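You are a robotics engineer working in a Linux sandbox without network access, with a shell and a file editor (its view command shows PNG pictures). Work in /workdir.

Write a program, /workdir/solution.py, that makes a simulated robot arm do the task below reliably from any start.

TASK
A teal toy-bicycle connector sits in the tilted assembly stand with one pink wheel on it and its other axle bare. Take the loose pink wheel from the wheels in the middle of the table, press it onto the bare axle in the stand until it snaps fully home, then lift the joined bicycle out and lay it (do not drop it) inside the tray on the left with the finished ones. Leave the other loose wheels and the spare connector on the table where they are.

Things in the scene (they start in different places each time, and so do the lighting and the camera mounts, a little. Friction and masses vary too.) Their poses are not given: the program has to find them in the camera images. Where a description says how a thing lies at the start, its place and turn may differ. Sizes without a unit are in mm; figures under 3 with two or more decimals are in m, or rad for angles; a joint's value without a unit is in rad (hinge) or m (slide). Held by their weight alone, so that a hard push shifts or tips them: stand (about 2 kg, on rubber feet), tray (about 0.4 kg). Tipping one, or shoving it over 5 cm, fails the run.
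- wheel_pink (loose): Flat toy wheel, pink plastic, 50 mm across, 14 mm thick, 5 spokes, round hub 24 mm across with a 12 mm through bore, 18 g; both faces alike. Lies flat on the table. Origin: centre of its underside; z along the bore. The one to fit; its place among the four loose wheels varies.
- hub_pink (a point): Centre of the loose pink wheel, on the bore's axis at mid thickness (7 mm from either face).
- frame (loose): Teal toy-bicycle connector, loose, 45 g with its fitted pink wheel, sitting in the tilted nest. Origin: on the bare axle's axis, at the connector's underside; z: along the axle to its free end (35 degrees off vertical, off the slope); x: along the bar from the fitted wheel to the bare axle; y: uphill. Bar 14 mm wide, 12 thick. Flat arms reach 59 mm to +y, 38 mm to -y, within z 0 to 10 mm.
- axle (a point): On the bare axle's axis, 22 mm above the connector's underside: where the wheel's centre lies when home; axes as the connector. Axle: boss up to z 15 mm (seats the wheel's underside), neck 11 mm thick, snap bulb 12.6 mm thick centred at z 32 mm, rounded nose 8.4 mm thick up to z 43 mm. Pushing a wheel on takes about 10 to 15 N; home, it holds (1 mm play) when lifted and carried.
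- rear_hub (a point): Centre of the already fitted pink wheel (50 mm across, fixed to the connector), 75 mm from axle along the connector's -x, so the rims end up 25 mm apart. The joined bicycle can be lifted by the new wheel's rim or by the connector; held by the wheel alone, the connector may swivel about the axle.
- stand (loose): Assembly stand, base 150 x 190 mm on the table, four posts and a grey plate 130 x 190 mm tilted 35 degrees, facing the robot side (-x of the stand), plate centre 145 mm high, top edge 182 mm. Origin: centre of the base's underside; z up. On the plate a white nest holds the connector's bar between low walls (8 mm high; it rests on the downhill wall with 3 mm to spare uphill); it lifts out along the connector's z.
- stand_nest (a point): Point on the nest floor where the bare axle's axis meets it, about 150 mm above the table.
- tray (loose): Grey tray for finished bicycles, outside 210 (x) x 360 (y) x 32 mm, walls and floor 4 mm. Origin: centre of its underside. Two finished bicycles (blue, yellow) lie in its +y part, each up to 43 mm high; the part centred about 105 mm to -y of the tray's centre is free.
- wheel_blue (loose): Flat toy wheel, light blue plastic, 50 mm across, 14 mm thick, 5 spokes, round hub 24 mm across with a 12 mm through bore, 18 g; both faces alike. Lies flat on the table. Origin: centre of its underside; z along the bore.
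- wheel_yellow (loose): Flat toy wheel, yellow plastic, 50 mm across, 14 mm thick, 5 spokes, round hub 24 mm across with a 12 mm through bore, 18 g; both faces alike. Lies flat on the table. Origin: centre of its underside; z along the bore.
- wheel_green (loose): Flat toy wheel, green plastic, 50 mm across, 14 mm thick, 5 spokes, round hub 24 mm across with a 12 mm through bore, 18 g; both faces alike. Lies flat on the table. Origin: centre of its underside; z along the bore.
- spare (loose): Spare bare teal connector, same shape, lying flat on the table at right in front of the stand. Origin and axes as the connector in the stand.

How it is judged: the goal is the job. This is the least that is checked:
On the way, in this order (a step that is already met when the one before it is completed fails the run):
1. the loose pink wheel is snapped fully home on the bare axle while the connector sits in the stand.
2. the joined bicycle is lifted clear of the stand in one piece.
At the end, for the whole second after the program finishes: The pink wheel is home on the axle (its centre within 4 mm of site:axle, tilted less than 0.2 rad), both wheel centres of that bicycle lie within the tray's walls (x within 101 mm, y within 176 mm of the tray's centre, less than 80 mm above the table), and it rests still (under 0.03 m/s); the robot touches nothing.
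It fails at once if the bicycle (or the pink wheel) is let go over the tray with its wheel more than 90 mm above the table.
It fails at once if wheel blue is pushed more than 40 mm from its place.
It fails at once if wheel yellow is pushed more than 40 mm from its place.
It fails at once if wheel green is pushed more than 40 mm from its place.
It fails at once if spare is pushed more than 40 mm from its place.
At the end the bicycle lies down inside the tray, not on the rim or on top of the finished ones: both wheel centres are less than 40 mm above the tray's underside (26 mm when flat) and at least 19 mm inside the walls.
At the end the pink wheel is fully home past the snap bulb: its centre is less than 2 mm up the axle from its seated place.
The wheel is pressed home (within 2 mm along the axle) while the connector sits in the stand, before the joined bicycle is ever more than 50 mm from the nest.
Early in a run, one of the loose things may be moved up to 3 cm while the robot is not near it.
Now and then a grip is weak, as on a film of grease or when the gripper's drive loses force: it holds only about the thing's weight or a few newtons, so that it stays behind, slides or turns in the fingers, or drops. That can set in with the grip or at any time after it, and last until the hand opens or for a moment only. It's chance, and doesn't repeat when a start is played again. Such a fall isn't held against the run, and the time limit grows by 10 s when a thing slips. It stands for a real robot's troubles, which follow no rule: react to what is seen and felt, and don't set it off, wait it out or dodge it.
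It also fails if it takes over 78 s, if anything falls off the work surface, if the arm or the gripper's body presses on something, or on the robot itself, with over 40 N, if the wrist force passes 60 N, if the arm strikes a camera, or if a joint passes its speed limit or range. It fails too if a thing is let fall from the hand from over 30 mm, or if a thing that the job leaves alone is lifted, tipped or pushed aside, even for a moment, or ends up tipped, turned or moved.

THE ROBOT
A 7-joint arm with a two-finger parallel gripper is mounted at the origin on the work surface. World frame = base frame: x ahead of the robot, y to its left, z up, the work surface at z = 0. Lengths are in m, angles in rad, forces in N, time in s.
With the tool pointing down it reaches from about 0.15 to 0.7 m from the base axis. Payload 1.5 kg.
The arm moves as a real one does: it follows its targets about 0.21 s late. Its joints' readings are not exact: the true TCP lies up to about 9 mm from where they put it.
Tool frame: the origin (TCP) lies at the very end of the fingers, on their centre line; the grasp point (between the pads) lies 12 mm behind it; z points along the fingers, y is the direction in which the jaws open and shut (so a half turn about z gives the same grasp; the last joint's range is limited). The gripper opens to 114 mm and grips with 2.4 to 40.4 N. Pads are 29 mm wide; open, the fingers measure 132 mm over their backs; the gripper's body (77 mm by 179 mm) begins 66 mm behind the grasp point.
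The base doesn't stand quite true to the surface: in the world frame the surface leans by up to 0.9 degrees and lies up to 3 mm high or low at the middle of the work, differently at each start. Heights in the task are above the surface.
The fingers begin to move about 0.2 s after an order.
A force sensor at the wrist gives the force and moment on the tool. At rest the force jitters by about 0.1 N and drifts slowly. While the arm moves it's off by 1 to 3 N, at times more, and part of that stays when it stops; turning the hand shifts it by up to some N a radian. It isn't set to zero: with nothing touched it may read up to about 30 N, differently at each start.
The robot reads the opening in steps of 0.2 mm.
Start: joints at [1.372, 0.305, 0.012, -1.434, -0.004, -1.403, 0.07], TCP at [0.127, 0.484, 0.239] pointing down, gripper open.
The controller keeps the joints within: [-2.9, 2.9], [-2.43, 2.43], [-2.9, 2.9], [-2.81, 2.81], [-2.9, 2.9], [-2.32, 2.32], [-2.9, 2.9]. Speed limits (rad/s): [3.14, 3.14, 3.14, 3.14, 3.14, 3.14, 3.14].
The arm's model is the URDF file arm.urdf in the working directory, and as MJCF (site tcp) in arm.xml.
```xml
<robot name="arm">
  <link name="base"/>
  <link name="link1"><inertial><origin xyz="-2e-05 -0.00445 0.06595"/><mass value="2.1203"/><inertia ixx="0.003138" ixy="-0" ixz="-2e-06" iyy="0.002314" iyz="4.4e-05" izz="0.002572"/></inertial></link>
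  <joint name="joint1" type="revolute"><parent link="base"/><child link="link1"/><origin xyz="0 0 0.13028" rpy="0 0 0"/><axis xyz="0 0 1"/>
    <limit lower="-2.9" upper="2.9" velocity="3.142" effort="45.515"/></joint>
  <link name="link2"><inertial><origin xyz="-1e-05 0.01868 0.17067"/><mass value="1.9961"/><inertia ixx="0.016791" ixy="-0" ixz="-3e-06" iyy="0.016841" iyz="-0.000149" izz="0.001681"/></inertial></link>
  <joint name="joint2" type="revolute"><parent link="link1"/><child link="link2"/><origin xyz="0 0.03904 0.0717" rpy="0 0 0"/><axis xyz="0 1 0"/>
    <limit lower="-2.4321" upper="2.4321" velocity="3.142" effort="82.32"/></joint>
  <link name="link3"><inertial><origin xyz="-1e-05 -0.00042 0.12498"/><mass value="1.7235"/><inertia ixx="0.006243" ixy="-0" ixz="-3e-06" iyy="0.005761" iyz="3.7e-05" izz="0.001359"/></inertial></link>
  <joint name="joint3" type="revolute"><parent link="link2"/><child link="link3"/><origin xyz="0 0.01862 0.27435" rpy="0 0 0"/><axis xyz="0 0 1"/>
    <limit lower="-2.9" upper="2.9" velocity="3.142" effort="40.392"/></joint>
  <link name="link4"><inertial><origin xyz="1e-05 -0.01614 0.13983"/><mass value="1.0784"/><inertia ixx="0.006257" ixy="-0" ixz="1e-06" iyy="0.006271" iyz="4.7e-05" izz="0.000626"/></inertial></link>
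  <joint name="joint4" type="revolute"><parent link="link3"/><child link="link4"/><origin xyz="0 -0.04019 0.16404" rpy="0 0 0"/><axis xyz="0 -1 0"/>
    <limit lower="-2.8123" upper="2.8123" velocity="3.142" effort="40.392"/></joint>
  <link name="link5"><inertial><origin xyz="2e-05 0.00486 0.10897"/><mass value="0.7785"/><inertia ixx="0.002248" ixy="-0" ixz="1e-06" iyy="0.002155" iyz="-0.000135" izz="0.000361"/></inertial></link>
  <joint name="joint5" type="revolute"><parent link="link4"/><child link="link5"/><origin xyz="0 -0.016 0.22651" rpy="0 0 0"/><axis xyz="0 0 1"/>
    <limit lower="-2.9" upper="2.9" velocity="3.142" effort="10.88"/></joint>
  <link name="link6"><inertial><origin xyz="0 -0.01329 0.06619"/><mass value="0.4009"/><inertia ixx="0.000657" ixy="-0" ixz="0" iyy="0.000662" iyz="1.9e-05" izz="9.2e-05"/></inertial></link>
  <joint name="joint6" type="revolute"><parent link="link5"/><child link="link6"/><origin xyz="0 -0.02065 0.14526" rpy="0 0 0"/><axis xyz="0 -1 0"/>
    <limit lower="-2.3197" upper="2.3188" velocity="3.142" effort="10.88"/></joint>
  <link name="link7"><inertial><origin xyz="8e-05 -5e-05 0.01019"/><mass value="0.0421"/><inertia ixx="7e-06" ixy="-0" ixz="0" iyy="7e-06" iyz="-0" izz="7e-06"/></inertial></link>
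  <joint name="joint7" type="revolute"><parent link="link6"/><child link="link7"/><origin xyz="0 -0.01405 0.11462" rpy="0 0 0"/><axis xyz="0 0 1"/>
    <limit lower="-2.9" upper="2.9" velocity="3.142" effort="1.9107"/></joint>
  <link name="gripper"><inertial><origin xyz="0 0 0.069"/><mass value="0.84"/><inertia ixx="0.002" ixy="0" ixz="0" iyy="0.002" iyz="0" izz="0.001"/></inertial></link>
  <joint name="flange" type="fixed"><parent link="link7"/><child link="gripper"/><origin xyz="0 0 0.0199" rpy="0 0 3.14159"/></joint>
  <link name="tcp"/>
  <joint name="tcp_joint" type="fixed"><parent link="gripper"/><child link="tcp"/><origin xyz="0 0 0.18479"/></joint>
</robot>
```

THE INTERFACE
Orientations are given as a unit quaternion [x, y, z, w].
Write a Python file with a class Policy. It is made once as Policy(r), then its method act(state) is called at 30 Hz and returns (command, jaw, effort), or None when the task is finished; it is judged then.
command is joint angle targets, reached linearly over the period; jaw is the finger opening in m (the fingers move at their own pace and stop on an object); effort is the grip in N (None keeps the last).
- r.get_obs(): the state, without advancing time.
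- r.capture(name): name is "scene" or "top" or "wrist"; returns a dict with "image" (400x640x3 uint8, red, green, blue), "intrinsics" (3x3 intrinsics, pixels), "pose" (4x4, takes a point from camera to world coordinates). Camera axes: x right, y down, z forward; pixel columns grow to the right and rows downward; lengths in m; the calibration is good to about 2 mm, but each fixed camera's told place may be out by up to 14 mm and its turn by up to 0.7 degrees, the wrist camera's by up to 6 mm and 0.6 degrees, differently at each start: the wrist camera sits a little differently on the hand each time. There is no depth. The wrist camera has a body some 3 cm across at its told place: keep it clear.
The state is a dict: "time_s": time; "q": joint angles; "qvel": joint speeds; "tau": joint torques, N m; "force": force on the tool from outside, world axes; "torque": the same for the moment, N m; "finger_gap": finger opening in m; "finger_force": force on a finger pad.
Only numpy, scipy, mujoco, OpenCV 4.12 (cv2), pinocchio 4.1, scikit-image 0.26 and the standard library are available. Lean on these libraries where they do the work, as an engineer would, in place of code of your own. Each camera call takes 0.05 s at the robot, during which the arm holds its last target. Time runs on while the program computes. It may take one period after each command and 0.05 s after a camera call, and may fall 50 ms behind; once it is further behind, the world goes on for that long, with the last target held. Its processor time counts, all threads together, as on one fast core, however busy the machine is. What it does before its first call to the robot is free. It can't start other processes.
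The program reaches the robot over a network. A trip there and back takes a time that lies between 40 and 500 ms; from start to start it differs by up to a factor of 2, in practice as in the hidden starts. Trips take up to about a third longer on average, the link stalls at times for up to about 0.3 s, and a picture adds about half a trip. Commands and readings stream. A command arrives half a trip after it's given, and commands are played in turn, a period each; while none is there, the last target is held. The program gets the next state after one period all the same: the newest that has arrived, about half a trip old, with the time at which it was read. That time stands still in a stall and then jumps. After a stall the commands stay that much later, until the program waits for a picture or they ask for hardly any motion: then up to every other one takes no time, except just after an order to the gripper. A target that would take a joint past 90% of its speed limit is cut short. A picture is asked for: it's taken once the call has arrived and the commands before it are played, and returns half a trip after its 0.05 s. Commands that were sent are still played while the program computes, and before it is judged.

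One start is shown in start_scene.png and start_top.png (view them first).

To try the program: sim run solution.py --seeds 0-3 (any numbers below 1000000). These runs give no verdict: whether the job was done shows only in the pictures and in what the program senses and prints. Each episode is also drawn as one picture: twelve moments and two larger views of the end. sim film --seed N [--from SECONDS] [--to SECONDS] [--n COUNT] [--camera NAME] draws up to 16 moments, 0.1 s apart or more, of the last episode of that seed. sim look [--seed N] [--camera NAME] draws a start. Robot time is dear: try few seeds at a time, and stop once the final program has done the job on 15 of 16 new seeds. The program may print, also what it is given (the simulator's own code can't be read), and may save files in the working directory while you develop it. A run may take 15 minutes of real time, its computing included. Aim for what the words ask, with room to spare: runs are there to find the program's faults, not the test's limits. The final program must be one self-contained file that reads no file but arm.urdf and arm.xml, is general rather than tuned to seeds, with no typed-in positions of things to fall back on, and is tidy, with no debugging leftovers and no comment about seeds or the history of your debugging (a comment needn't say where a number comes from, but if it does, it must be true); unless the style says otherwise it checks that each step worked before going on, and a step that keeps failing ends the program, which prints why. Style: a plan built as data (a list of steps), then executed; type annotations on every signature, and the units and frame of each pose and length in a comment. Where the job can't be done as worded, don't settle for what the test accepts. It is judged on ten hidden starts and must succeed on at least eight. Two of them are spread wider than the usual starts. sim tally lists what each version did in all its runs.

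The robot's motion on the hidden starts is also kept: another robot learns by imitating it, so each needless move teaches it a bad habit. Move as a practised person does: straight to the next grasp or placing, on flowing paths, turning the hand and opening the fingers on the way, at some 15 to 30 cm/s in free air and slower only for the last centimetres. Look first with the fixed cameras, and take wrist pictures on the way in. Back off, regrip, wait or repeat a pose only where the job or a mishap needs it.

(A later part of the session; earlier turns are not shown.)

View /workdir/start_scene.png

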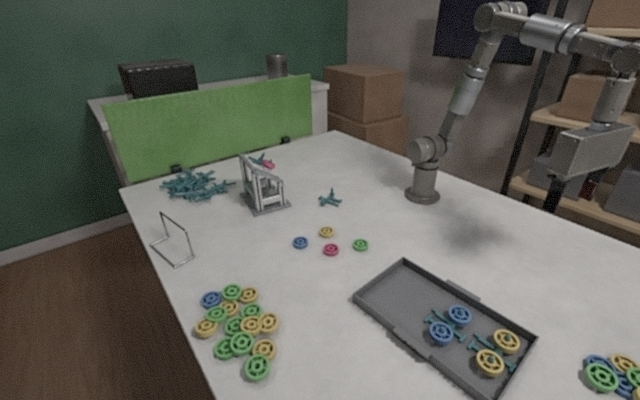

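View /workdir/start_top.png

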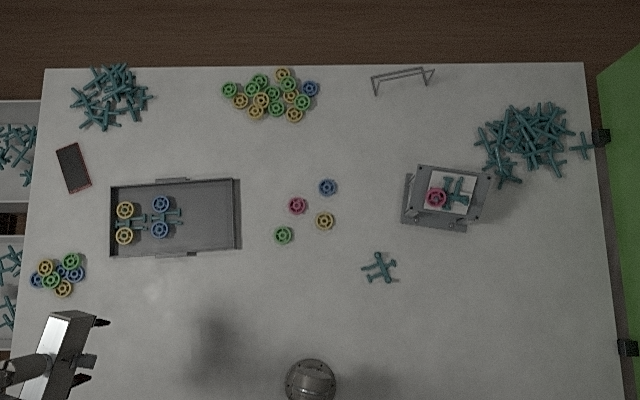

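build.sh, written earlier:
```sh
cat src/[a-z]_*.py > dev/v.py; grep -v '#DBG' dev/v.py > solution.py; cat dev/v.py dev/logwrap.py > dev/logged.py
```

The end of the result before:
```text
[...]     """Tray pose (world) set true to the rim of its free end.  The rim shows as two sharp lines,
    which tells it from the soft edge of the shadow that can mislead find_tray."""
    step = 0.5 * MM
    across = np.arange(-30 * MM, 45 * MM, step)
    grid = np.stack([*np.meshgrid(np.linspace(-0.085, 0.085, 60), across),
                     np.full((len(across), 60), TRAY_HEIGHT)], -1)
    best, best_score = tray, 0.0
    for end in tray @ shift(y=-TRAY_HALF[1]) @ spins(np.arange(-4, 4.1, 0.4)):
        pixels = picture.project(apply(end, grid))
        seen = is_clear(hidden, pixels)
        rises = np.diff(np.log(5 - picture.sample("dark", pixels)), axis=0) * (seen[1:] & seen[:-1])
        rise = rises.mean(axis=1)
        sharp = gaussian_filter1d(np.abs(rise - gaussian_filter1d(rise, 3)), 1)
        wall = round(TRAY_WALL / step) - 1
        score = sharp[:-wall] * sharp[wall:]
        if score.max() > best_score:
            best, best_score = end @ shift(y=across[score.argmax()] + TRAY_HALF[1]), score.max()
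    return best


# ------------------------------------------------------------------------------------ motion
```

```bash
cd /workdir && sh build.sh; wc -l solution.py; cat solution.py | sed -n 1,520p
```

```bash
cd /workdir && sim tally | tail -30
```

```text
1319 solution.py
"""Fit the loose pink wheel to the bicycle in the stand and lay the bicycle in the tray.

The job is the list PLAN at the end of this file; Policy executes it step by step.

Units are m, rad, N and s unless a comment says otherwise.  A pose is a 4x4 matrix that takes
points from a thing's own frame to the frame named beside it.  Frames:
  world      the robot's base, as the joint readings have it
  tool       origin at the fingertips, z along the fingers, y along the jaws' travel
  wheel      origin at the wheel's centre, z along the bore, out of the upper face
  connector  origin on the underside below the bare axle, z along that axle, x along the bar
  tray       origin at the centre of the underside, y along the long side
"""
from __future__ import annotations

from collections import Counter
from dataclasses import dataclass, replace
from functools import cached_property
from itertools import product
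from typing import Any, Callable, Generator, Iterable, Sequence

import cv2
import mujoco
import numpy as np
from scipy.interpolate import BSpline
from scipy.ndimage import gaussian_filter1d
from scipy.spatial.transform import Rotation

cv2.setNumThreads(1)

Array = np.ndarray
Motion = Generator[None, None, Any]  # yields once per control period

MM = 1e-3
PERIOD = 1 / 30                      # s

REACH = 0.8                          # m: nothing the job needs lies further from the base

# The things (m).
WHEEL_RADIUS = 25 * MM
WHEEL_HALF = 7 * MM                  # half the wheel's thickness
WHEELBASE = 75 * MM                  # along the connector's -x
BAR_LENGTH = 90 * MM                 # along the connector's x
SEAT_Z = 22 * MM                     # connector frame: centre of a wheel that is home
NOSE_Z = 43 * MM                     # connector frame: end of the axle
NEST_HEIGHT = 150 * MM               # connector's origin above the table, when in the stand
STAND_TILT = np.radians(35)          # of the axle from the vertical
STAND_HALF = np.array([75, 95]) * MM     # half the size of the stand's base
STAND_MIDDLE = np.array([-37.5, 15, 0]) * MM         # connector frame: over the base's centre
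STAND_TOP = 50 * MM                  # nothing on the stand is higher above the connector's origin
TRAY_HALF = np.array([105, 180]) * MM    # tray frame: half the outside size
TRAY_HEIGHT = 32 * MM                # tray frame: top of the walls
TRAY_WALL = 4 * MM                   # thickness of walls and floor
TRAY_FREE = np.array([0, -104, 0]) * MM  # tray frame: middle of the free floor
REAR_HUB = np.array([-WHEELBASE, 0, SEAT_Z])         # connector frame
BICYCLE_MIDDLE = np.array([-37.5, 10.5, 0]) * MM     # connector frame: middle of its footprint


# ---------------------------------------------------------------------------------- geometry

def pose_of(position: Sequence[float] = (0, 0, 0), rotation: Array | None = None) -> Array:
    """Pose from a position (m) and a rotation matrix, both in the parent frame."""
    pose = np.eye(4)
    pose[:3, 3] = position
    if rotation is not None:
        pose[:3, :3] = rotation
    return pose


def shift(x: float = 0.0, y: float = 0.0, z: float = 0.0) -> Array:
    """Pure translation (m): on a pose's left in the parent frame, on its right in its own."""
    return pose_of((x, y, z))


def turn(axes: str, *angles: float) -> Array:
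    """Pure rotation by Euler angles (rad), as a pose."""
    return pose_of(rotation=Rotation.from_euler(axes, np.squeeze(angles)).as_matrix())


def apply(pose: Array, points: Array) -> Array:
    """Points (m) taken from the pose's own frame to its parent frame."""
    return np.asarray(points) @ pose[:3, :3].T + pose[:3, 3]


def apply_each(poses: Array, points: Array) -> Array:
    """The same points (m) taken through each of a stack of poses."""
    return points @ poses[:, :3, :3].transpose(0, 2, 1) + poses[:, None, :3, 3]


def relative(frame: Array, pose: Array) -> Array:
    """A pose expressed in a frame; both are given in the same parent frame."""
    return np.linalg.inv(frame) @ pose


def spins(degrees: Array, axis: str = "Z") -> Array:
    """A stack of pure rotations about an axis."""
    poses = np.tile(np.eye(4), (len(degrees), 1, 1))
    poses[:, :3, :3] = Rotation.from_euler(axis, np.reshape(degrees, (-1, 1)), degrees=True).as_matrix()
    return poses


def lean(pose: Array) -> float:
    """Angle (rad) between a pose's z axis and its parent frame's."""
    return float(np.arccos(np.clip(pose[2, 2], -1, 1)))


def heading(vector: Array) -> float:
    """Direction (rad) of a vector about its frame's z axis."""
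    return float(np.arctan2(vector[1], vector[0]))


def distance(a: Array, b: Array) -> float:
    """Distance (m) between the origins of two poses in the same frame."""
    return float(np.linalg.norm(a[:3, 3] - b[:3, 3]))


FLIP = turn("X", np.pi)              # between a z that points up and the tool's, which points down


def hand_down(position: Sequence[float], yaw: float) -> Array:
    """Tool pose (world) at a position (m), pointing down, its x axis heading along yaw (rad)."""
    return pose_of(position) @ turn("Z", yaw) @ FLIP


NESTED = turn("ZX", -np.pi / 2, STAND_TILT)  # connector in the world, for a stand facing -x


# ------------------------------------------------------------------------------------ shapes

@dataclass(frozen=True)
class Shape:
    """What a camera sees of a thing, in the thing's own frame (m)."""
    solids: list[tuple[str, Array]]          # convex parts: colour, vertices
    marks: Array                             # sharp edges: point, direction, way to the darker side
    probes: list[tuple[str, Array, bool]]    # colour, points, whether they show that colour

    def __add__(self, other: Shape) -> Shape:
        return Shape(self.solids + other.solids, np.vstack([self.marks, other.marks]),
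                     self.probes + other.probes)


def circle(count: int) -> Array:
    """Unit vectors evenly spread round the z axis."""
    angles = np.arange(count) * 2 * np.pi / count
    return np.c_[np.cos(angles), np.sin(angles), np.zeros(count)]


def block(x: Sequence[float], y: Sequence[float], z: Sequence[float]) -> Array:
    """Corners (m) of a box from its ranges (mm)."""
    return np.array(list(product(x, y, z)), float) * MM


def disc(x: float, radius: float, z: Sequence[float]) -> Array:
    """Vertices (m) of an upright cylinder on the x axis, from its sizes (mm)."""
    return np.vstack([radius * circle(40) + (x, 0, level) for level in z]) * MM


def rounded(core: Array, radius: float) -> Array:
    """Vertices (m) of a core (m) grown all round by a radius (mm)."""
    ball = np.vstack([np.cos(up) * circle(12) + (0, 0, np.sin(up))
                      for up in np.radians([-75, -45, -20, 0, 20, 45, 75])])
    return (np.unique(core, axis=0)[:, None] + radius * MM * ball).reshape(-1, 3)


def wheel_shape(x: float = 0.0, z: float = 0.0) -> Shape:
    """A pink wheel centred at (x, 0, z) (mm): its visible outline and the rings on its upper face."""
    rings = [(19.75, -1, 60), (11.6, 1, 36)]  # radius (mm), darker side, number of points
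    marks = [[(radius * out + (x, 0, z + 7)) * MM, np.cross((0, 0, 1), out), side * out]
             for radius, side, count in rings for out in circle(count)]
    rim = (22.3 * circle(16) + (x, 0, z + 7)) * MM
    beside = (32 * circle(16) + (x, 0, z)) * MM
    return Shape([("pink", disc(x, 24.6, (z - 7, z + 7)))], np.array(marks),
                 [("pink", rim, True), ("pink", beside, False)])


def connector_shape() -> Shape:
    """The bare connector; the arms' sizes (mm) are as measured in wrist pictures."""
    parts = [block((-82, 7), (-6.5, 6.5), (0, 12)),
             block((-28.1, -19.9), (0, 45.8), (4, 10)),
             block((-56, -47.8), (0, 48), (4, 10)),
             block((-41.6, -33.4), (-34, 0), (4, 10)),
             rounded(block([-20], (47, 55.1), (4.7, 7)), 3.7),
             rounded(block((-60.8, -42.9), [48.2], (4.7, 7)), 3.6),
             rounded(block((-45.5, -29.5), [-33.8], (4.7, 7)), 3.5)]
    for x in (0, -75):
        parts += [disc(x, 10, (13, 15)), disc(x, 5.5, (15, 32)),
                  rounded(block([x], [0], [32]), 6.3), rounded(block([x], [0], (32, 38.8)), 4.2)]
    arms = [(-24, 12), (-24, 20), (-24, 28), (-24, 36), (-24, 43), (-20, 50), (-20, 55), (-52, 24),
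            (-52, 32), (-52, 40), (-59, 48), (-52, 48), (-45, 48), (-37.5, -12), (-37.5, -19),
            (-37.5, -26), (-44, -34), (-37.5, -34), (-31, -34), (-44, 0), (-37.5, 0), (-31, 0)]
    gaps = [(-38, 18), (-38, 30), (-10, 32), (-8, 45), (-66, 36), (-24, -22), (-51, -22),
            (-37.5, -46), (-45, 60)]
    probes = [("teal", np.c_[points, np.full(len(points), 8)] * MM, shown)
              for points, shown in ((arms, True), (gaps, False))]
    return Shape([("teal", part) for part in parts], np.zeros((0, 3, 3)), probes)


def fingertip_shape(gap: float) -> Shape:
    """The outline of the dark fingertips (tool frame) at an opening (m)."""
    edges = [((-10, 0, 0), (10, 0, 0), (0, 1, 0)),            # from, to (mm), way into the finger
             ((14.5, 3.8, 0), (14.5, 7.2, 0), (-1, 0, 0)),
             ((14.5, 8.2, -3), (14.5, 8.2, -18), (-1, -1, 0)),
             ((-13.2, 0, -3), (-13.2, 0, -18), (1, 1, 0))]
    marks = np.array([[point * MM + (0, gap / 2, 0), np.subtract(end, start), inward]
                      for start, end, inward in edges for point in np.linspace(start, end, 10)])
    return Shape([], np.vstack([marks, marks * (1, -1, 1)]), [])


def finger_blocks(gap: float) -> list[Array]:
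    """Corners (tool frame, m) of boxes round the two fingers at an opening (m)."""
    half = gap / 2 / MM
    finger = block((-16, 16), (half - 1, half + 10), (-70, 1))
    return [finger, finger * (1, -1, 1)]


WHEEL = wheel_shape()
HALF_BICYCLE = connector_shape() + wheel_shape(-75, 22)
BICYCLE = replace(HALF_BICYCLE + wheel_shape(0, 22), marks=np.zeros((0, 3, 3)))  # either way up

# Tray frame (m): points along the outer top edges, each with the edge's outward direction.
TRAY_RIM = np.array([[(*np.where(outward[:2], outward[:2], along) * TRAY_HALF, TRAY_HEIGHT), outward]
                     for outward in circle(4).round() for along in np.linspace(-0.97, 0.97, 30)])

# Tool frame (m): points over the hand's body and the wrist camera, and over the fingers.
HAND_BODY = np.vstack([block((-39, 0, 39), np.linspace(-90, 90, 7), (-78, -130, -185)),
                       block((60, 98), (-10, 30), (-145, -185))])
HAND = np.vstack([HAND_BODY, block((-25, 25), (-42, 0, 42), (3, -40))])


# ------------------------------------------------------------------------------------ vision

@dataclass(frozen=True)
class Picture:
    image: Array                     # RGB
    intrinsics: Array                # pixels
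    pose: Array                      # camera in the world
    tool: Array | None = None        # tool in the world, for a wrist picture

    @cached_property
    def maps(self) -> dict[str, Array]:
        """Per-pixel strength of each colour, and of darkness, in grey levels."""
        rgb = self.image.astype(np.float32)
        pink = rgb[..., 0] - rgb[..., 1]
        return {"pink": pink, "teal": -pink, "dark": -cv2.cvtColor(rgb, cv2.COLOR_RGB2GRAY)}

    @cached_property
    def hsv(self) -> Array:
        return cv2.cvtColor(cv2.GaussianBlur(self.image, (0, 0), 1.0), cv2.COLOR_RGB2HSV)

    def project(self, points: Array) -> Array:
        """Pixels of world points (m)."""
        seen = (points - self.pose[:3, 3]) @ self.pose[:3, :3]
        return seen[..., :2] / seen[..., 2:] * self.intrinsics[0, 0] + self.intrinsics[:2, 2]

    def on_plane(self, pixels: Array, plane: Array) -> Array:
        """World points (m) seen at pixels, given that they lie in the xy plane of a pose (world)."""
        flat = (np.asarray(pixels) - self.intrinsics[:2, 2]) / self.intrinsics[0, 0]
        rays = flat @ self.pose[:3, :2].T + self.pose[:3, 2]
        reach = (plane[:3, 3] - self.pose[:3, 3]) @ plane[:3, 2] / (rays @ plane[:3, 2])
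        return self.pose[:3, 3] + rays * reach[..., None]

    def sample(self, name: str, pixels: Array) -> Array:
        """Values of a map at an (n, m, 2) array of pixels."""
        return cv2.remap(self.maps[name], pixels.astype(np.float32), None, cv2.INTER_LINEAR,
                         borderMode=cv2.BORDER_REPLICATE)

    def cover(self, bodies: Iterable[Array]) -> Array:
        """Mask of the pixels covered by convex bodies, given by their vertices (world, m)."""
        mask = np.zeros(self.image.shape[:2], np.uint8)
        for body in bodies:
            hull = cv2.convexHull(np.round(8 * self.project(body)).astype(np.int32))
            cv2.fillConvexPoly(mask, hull, 1, shift=3)
        return mask


@dataclass(frozen=True)
class Fit:
    pose: Array                      # world
    support: float                   # share of the expected edges that were found in place


HUES = {"pink": (157, 175), "not pink": (12, 125)}  # OpenCV's 0 to 180


def colour_mask(picture: Picture, colour: str, hidden: Array | None) -> Array:
    """Mask of the pixels that have a colour in HUES and are not hidden."""
    low, high = HUES[colour]
    mask = cv2.inRange(picture.hsv, (low, 65, 35), (high, 255, 255))
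    return mask if hidden is None else mask * (hidden == 0)


def find_wheels(picture: Picture, plane: Array, hidden: Array | None = None) -> list[Array]:
    """Centres (world, m) of the pink patches that could be one or two wheels lying in the xy
    plane of a pose (world), the fullest first."""
    mask = colour_mask(picture, "pink", hidden)
    mask = cv2.morphologyEx(mask, cv2.MORPH_CLOSE, np.ones((3, 3), np.uint8))
    found = []
    for contour in cv2.findContours(mask, cv2.RETR_EXTERNAL, cv2.CHAIN_APPROX_SIMPLE)[0]:
        pixel, radius = cv2.minEnclosingCircle(contour)
        centre = picture.on_plane(pixel, plane)
        depth = (centre - picture.pose[:3, 3]) @ picture.pose[:3, 2]
        size = radius * depth / picture.intrinsics[0, 0] / WHEEL_RADIUS
        filled = cv2.contourArea(contour) / (np.pi * radius ** 2 + 1)
        if 0.6 < size < 3.0 and filled > 0.15:
            found.append((filled, centre))
    return [centre for _, centre in sorted(found, key=lambda patch: -patch[0])]


def find_clutter(picture: Picture, wheel: Array, hidden: Array | None = None) -> Array:
    """Points (world, m) of other coloured things close round a wheel's pose (world)."""
    pixels = np.argwhere(colour_mask(picture, "not pink", hidden))[:, ::-1]
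    points = picture.on_plane(pixels, wheel)
    apart = np.linalg.norm(points - wheel[:3, 3], axis=1)
    points = points[(apart > WHEEL_RADIUS) & (apart < 0.07)]
    return points[::len(points) // 600 + 1]


def is_clear(mask: Array, pixels: Array) -> Array:
    """Which pixels lie inside the picture and outside the mask."""
    index = np.round(pixels).astype(int)
    inner = np.clip(index, 2, np.array(mask.shape[::-1]) - 3)
    return (index == inner).all(axis=-1) & (mask[inner[..., 1], inner[..., 0]] == 0)


def colour_edge(picture: Picture, colour: str, pixels: Array, normals: Array, reach: float) -> Array:
    """How far (pixels) along each normal the colour ends; NaN where it does not."""
    steps = np.arange(-reach - 2, reach + 2.1, 0.5)
    profile = picture.sample(colour, pixels[:, None] + steps[:, None] * normals[:, None])
    inside, middle, outside = profile[:, :-8], profile[:, 4:-4], profile[:, 8:]
    bend = middle - (inside + outside) / 2
    ends = (bend[:, :-1] > 0) & (bend[:, 1:] <= 0) & (outside < 0.45 * inside)[:, :-1]
    strength = np.where(ends, (inside - outside)[:, :-1], 0)
    rows, best = np.arange(len(pixels)), strength.argmax(axis=1)
    before, after = bend[rows, best], bend[rows, best + 1]
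    offsets = steps[4 + best] + 0.5 * before / np.maximum(before - after, 1e-6)
    return np.where(strength[rows, best] > 8, offsets, np.nan)


def shade_edge(picture: Picture, pixels: Array, normals: Array, reach: float) -> Array:
    """How far (pixels) along each normal the picture darkens most; NaN where it does not."""
    steps = np.arange(-reach - 1.5, reach + 1.6, 0.5)
    profile = picture.sample("dark", pixels[:, None] + steps[:, None] * normals[:, None])
    rise = profile[:, 4:] - profile[:, :-4]
    rows, best = np.arange(len(pixels)), rise[:, 1:-1].argmax(axis=1) + 1
    left, peak, right = (rise[rows, best + k] for k in (-1, 0, 1))
    offsets = steps[2 + best] + 0.25 * (right - left) / np.maximum(2 * peak - left - right, 1e-6)
    # The camera's sharpening puts a false edge beside every strong edge of the other sign.
    real = (peak > 7) & (peak >= np.maximum(left, right)) & (peak > -1.2 * rise.min(axis=1))
    return np.where(real, offsets, np.nan)


def match_edges(picture: Picture, shape: Shape, pose: Array, reach: float,
                hidden: Array, sharp: bool) -> tuple[Array, Array, Array, Array]:
    """Points (own frame, m) on the edges of a shape at a pose (world), their normals in the
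    picture, the offsets (pixels) to the edges found there, and each offset's noise (pixels)."""
    found = [(np.zeros((0, 3)), np.zeros((0, 2)), np.zeros(0), np.zeros(0))]
    covered = picture.cover(apply(pose, vertices) for _, vertices in shape.solids) | hidden
    for colour, vertices in shape.solids:
        pixels = picture.project(apply(pose, vertices))
        hull = cv2.convexHull(pixels.astype(np.float32), returnPoints=False)[:, 0]
        hull = np.r_[hull, hull[0]]
        sides = np.diff(pixels[hull], axis=0)
        lengths = np.linalg.norm(sides, axis=1)
        along = np.r_[0, np.cumsum(lengths)]
        stations = np.arange(0.5, along[-1], 3.0)
        side = np.searchsorted(along, stations) - 1
        points = np.column_stack([np.interp(stations, along, axis) for axis in vertices[hull].T])
        normals = sides[side, ::-1] * (1, -1) / lengths[side, None]
        at = picture.project(apply(pose, points))
        free = is_clear(covered, at + 2 * normals) & is_clear(covered, at + 4 * normals) \
            & is_clear(hidden, at - 2 * normals)
        if free.any():
            offsets = colour_edge(picture, colour, at[free], normals[free], reach)
            found.append((points[free], normals[free], offsets, np.full(len(offsets), 1.5)))
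    if sharp and len(shape.marks):
        points, directions, darker = shape.marks.transpose(1, 0, 2)
        at = picture.project(apply(pose, points))
        tangents = picture.project(apply(pose, points + 1e-5 * directions)) - at
        across = picture.project(apply(pose, points + 1e-5 * darker)) - at
        normals = tangents[:, ::-1] * (1, -1) / np.linalg.norm(tangents, axis=1, keepdims=True)
        normals *= np.sign((normals * across).sum(axis=1, keepdims=True))
        free = is_clear(hidden, at)
        if free.any():
            offsets = shade_edge(picture, at[free], normals[free], reach)
            found.append((points[free], normals[free], offsets, np.full(len(offsets), 0.7)))
    return tuple(np.concatenate(column) for column in zip(*found))


def fit_shape(picture: Picture, shape: Shape, guess: Array, spread: Sequence[float],
              reaches: Sequence[float] = (8, 5, 3, 2, 2), hidden: Array | None = None) -> Fit:
    """Move a shape from a guessed pose (world) until its edges meet those in the picture.

    spread is the guess's uncertainty along (m) and about (rad) the shape's own axes, reaches are
    the search distances (pixels) of successive rounds, hidden masks what is in front of it.
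    """
    if hidden is None:
        hidden = picture.cover([])
    stiffness = np.diag(1 / np.square(spread))
    pose, moved, support = guess, np.zeros(6), 0.0
    for reach in reaches:
        points, normals, offsets, noise = match_edges(picture, shape, pose, reach, hidden,
                                                      sharp=reach <= 3 or not shape.solids)
        good = np.isfinite(offsets)
        counted = noise == noise.max(initial=0)  # the outline if there is one, else the marks
        if good.sum() < 12:
            return Fit(pose, 0.0)
        points, normals, offsets, noise = points[good], normals[good], offsets[good], noise[good]
        at = picture.project(apply(pose, points))
        nudges = [np.broadcast_to(axis, points.shape) for axis in np.eye(3)] \
            + [np.cross(axis, points) for axis in np.eye(3)]
        jacobian = np.column_stack([
            ((picture.project(apply(pose, points + 1e-6 * nudge)) - at) * normals).sum(axis=1) / 1e-6
            for nudge in nudges])
        step = np.zeros(6)
        for scale in (reach, reach / 2, reach / 4, reach / 5):
            weights = 1 / (1 + ((offsets - jacobian @ step) / scale) ** 2) / noise ** 2
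            weighted = jacobian.T * weights
            step = np.linalg.solve(weighted @ jacobian + stiffness,
                                   weighted @ offsets - stiffness @ moved)
        pose = pose @ pose_of(step[:3], Rotation.from_rotvec(step[3:]).as_matrix())
        moved += step
        support = float((np.abs(offsets - jacobian @ step)[counted[good]] < 1.2).sum() / max(counted.sum(), 30))
    return Fit(pose, support)


def best_match(picture: Picture, shape: Shape, poses: Array, hidden: Array | None = None) -> Fit:
    """Of candidate poses (world), the one at which most of a shape's probes see the right colour."""
    if hidden is None:
        hidden = picture.cover([])
    score = np.zeros(len(poses))
    for colour, points, shown in shape.probes:
        pixels = picture.project(apply_each(poses, points))
        votes = np.tanh((picture.sample(colour, pixels) - 8) / 6) * is_clear(hidden, pixels)
        score += votes.sum(axis=1) if shown else -votes.clip(0).sum(axis=1)
    count = sum(len(points) for _, points, shown in shape.probes if shown)
    return Fit(poses[score.argmax()], float(score.max() / count))


def find_connector(picture: Picture, hidden: Array | None = None) -> Array | None:
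    """Rough pose (world) of the connector in the stand, found from its fitted wheel."""
    turned = spins(np.arange(-90, 60, 2)) @ NESTED @ pose_of(-REAR_HUB)
    level = shift(z=NEST_HEIGHT + SEAT_Z * np.cos(STAND_TILT))
    matches = [best_match(picture, HALF_BICYCLE, pose_of(centre) @ turned, hidden)
               for centre in find_wheels(picture, level, hidden)]
    best = max(matches, key=lambda match: match.support, default=None)
    return best.pose if best is not None and best.support > 0.3 else None


def fit_fingertips(picture: Picture, gap: float) -> Fit:
    """Where a wrist picture shows the tool (world) to be, from its fingertips at an opening (m)."""
    shape = fingertip_shape(gap)
    points, inward = shape.marks[:, 0], shape.marks[:, 2]
    offsets = np.array(list(product(np.arange(-8, 8.1), repeat=3)))[:, None] * MM

    def darkness(side: float) -> Array:
        probes = apply(picture.tool, points + side * MM * inward + offsets)
        return picture.sample("dark", picture.project(probes))

    contrast = (darkness(0.9) - darkness(-0.9)).clip(-25, 25).mean(axis=1)
    guess = picture.tool @ pose_of(offsets[contrast.argmax(), 0])
    return fit_shape(picture, shape, guess, [4 * MM] * 3 + [0.003] * 3, reaches=(3, 2, 2))


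def find_tray(picture: Picture, around: Array, span: float, degrees: Array, cell: float,
              hidden: Array | None = None) -> tuple[Array, float]:
    """Pose (world) of the dark tray's outline within span (m) of a pose (world), trying turns
    (degrees) from that pose on a grid of cells (m); also the outline's contrast (log brightness)."""
    reach = int(np.ceil((TRAY_HALF.max() + 0.02) / cell))
    free = int(span / cell)
    axis = np.arange(-reach - free, reach + free + 1) * cell
    grid = np.stack([*np.meshgrid(axis, axis, indexing="ij"), np.full((len(axis),) * 2, TRAY_HEIGHT)], -1)
    pixels = picture.project(apply(around, grid))
    light = np.log(5 - picture.sample("dark", pixels))
    seen = is_clear(picture.cover([]) if hidden is None else hidden, pixels)
    seen = cv2.erode(seen.astype(np.uint8), np.ones((3, 3), np.uint8))
    slopes = [(cv2.Sobel(light, cv2.CV_32F, *order) / 4).clip(-0.35, 0.35) * seen
              for order in ((0, 1), (1, 0))]
    best, best_score = around, -np.inf
    for turned in spins(degrees):
        points, outward = (TRAY_RIM @ turned[:2, :3].T).transpose(1, 0, 2)
        cells = np.round(points / cell).astype(int).clip(-reach, reach) + reach
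        score = np.zeros((2 * free + 1,) * 2, np.float32)
        for (i, j), (nx, ny) in zip(cells, outward):
            window = np.s_[i:i + 2 * free + 1, j:j + 2 * free + 1]
            score += nx * slopes[0][window] + ny * slopes[1][window]
        if score.max() > best_score:
            x, y = (np.array(np.unravel_index(score.argmax(), score.shape)) - free) * cell
            best, best_score = around @ shift(x, y) @ turned, score.max()
    return best, float(best_score / len(TRAY_RIM))


def refine_tray(picture: Picture, tray: Array, hidden: Array) -> Array:
    """Tray pose (world) set true to the rim of its free end.  The rim shows as two sharp lines,
    which tells it from the soft edge of the shadow that can mislead find_tray."""
    step = 0.5 * MM
    across = np.arange(-30 * MM, 45 * MM, step)
    grid = np.stack([*np.meshgrid(np.linspace(-0.085, 0.085, 60), across),
                     np.full((len(across), 60), TRAY_HEIGHT)], -1)
    best, best_score = tray, 0.0
    for end in tray @ shift(y=-TRAY_HALF[1]) @ spins(np.arange(-4, 4.1, 0.4)):
        pixels = picture.project(apply(end, grid))
        seen = is_clear(hidden, pixels)
        rises = np.diff(np.log(5 - picture.sample("dark", pixels)), axis=0) * (seen[1:] & seen[:-1])
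        rise = rises.mean(axis=1)
        sharp = gaussian_filter1d(np.abs(rise - gaussian_filter1d(rise, 3)), 1)
        wall = round(TRAY_WALL / step) - 1
        score = sharp[:-wall] * sharp[wall:]
        if score.max() > best_score:
            best, best_score = end @ shift(y=across[score.argmax()] + TRAY_HALF[1]), score.max()
    return best


# ------------------------------------------------------------------------------------ motion

CRUISE = 0.28                        # m/s in free air
TURN_RATE = 1.5                      # rad/s of the hand
ACCELERATION = 0.9                   # m/s^2
JOINT_RATE = 2.4                     # rad/s
GRIP = 32.0                          # N
JOINT_MARGIN = 0.05                  # rad kept from the ends of the ranges
```

```text
versions 1-3: 4 runs
version 4, dev/logged.py: 3 runs, on seeds 2-4; peak wrist force 40 N, highest fall 2 mm, largest shift of a thing to be left alone 0 mm
version 5, dev/logged.py: 4 runs, on seeds 3,5-7; peak wrist force 28 N, highest fall 2 mm, largest shift of a thing to be left alone 0 mm
version 6, dev/fault.py: 1 runs, on seeds 8; peak wrist force 16 N, highest fall 2 mm, largest shift of a thing to be left alone 0 mm
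version 7, dev/fault.py: 1 runs, on seeds 9; peak wrist force 20 N, highest fall 107 mm, largest shift of a thing to be left alone 5 mm
version 8, dev/fault.py: 1 runs, on seeds 10; peak wrist force 25 N, highest fall 111 mm, largest shift of a thing to be left alone 104 mm
version 9, dev/fault.py: 1 runs, on seeds 10; peak wrist force 21 N, highest fall 120 mm, largest shift of a thing to be left alone 79 mm
version 10, dev/fault.py: 1 runs, on seeds 1; peak wrist force 3 N, highest fall 656 mm, largest shift of a thing to be left alone 0 mm
version 11, dev/fault.py: 3 runs, on seeds 1,11-12; peak wrist force 24 N, highest fall 153 mm, largest shift of a thing to be left alone 3 mm
version 12, dev/fault.py: 2 runs, on seeds 10,13; peak wrist force 26 N, highest fall 129 mm, largest shift of a thing to be left alone 5 mm
version 13, dev/fault.py: 2 runs, on seeds 9,14; peak wrist force 31 N, highest fall 142 mm, largest shift of a thing to be left alone 27 mm
version 14, dev/flip.py: 1 runs, on seeds 10; peak wrist force 20 N, highest fall 2 mm, largest shift of a thing to be left alone 0 mm
version 15, dev/flip.py: 1 runs, on seeds 10; peak wrist force 20 N, highest fall 123 mm, largest shift of a thing to be left alone 5 mm
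The program as it stands hasn't run.
```

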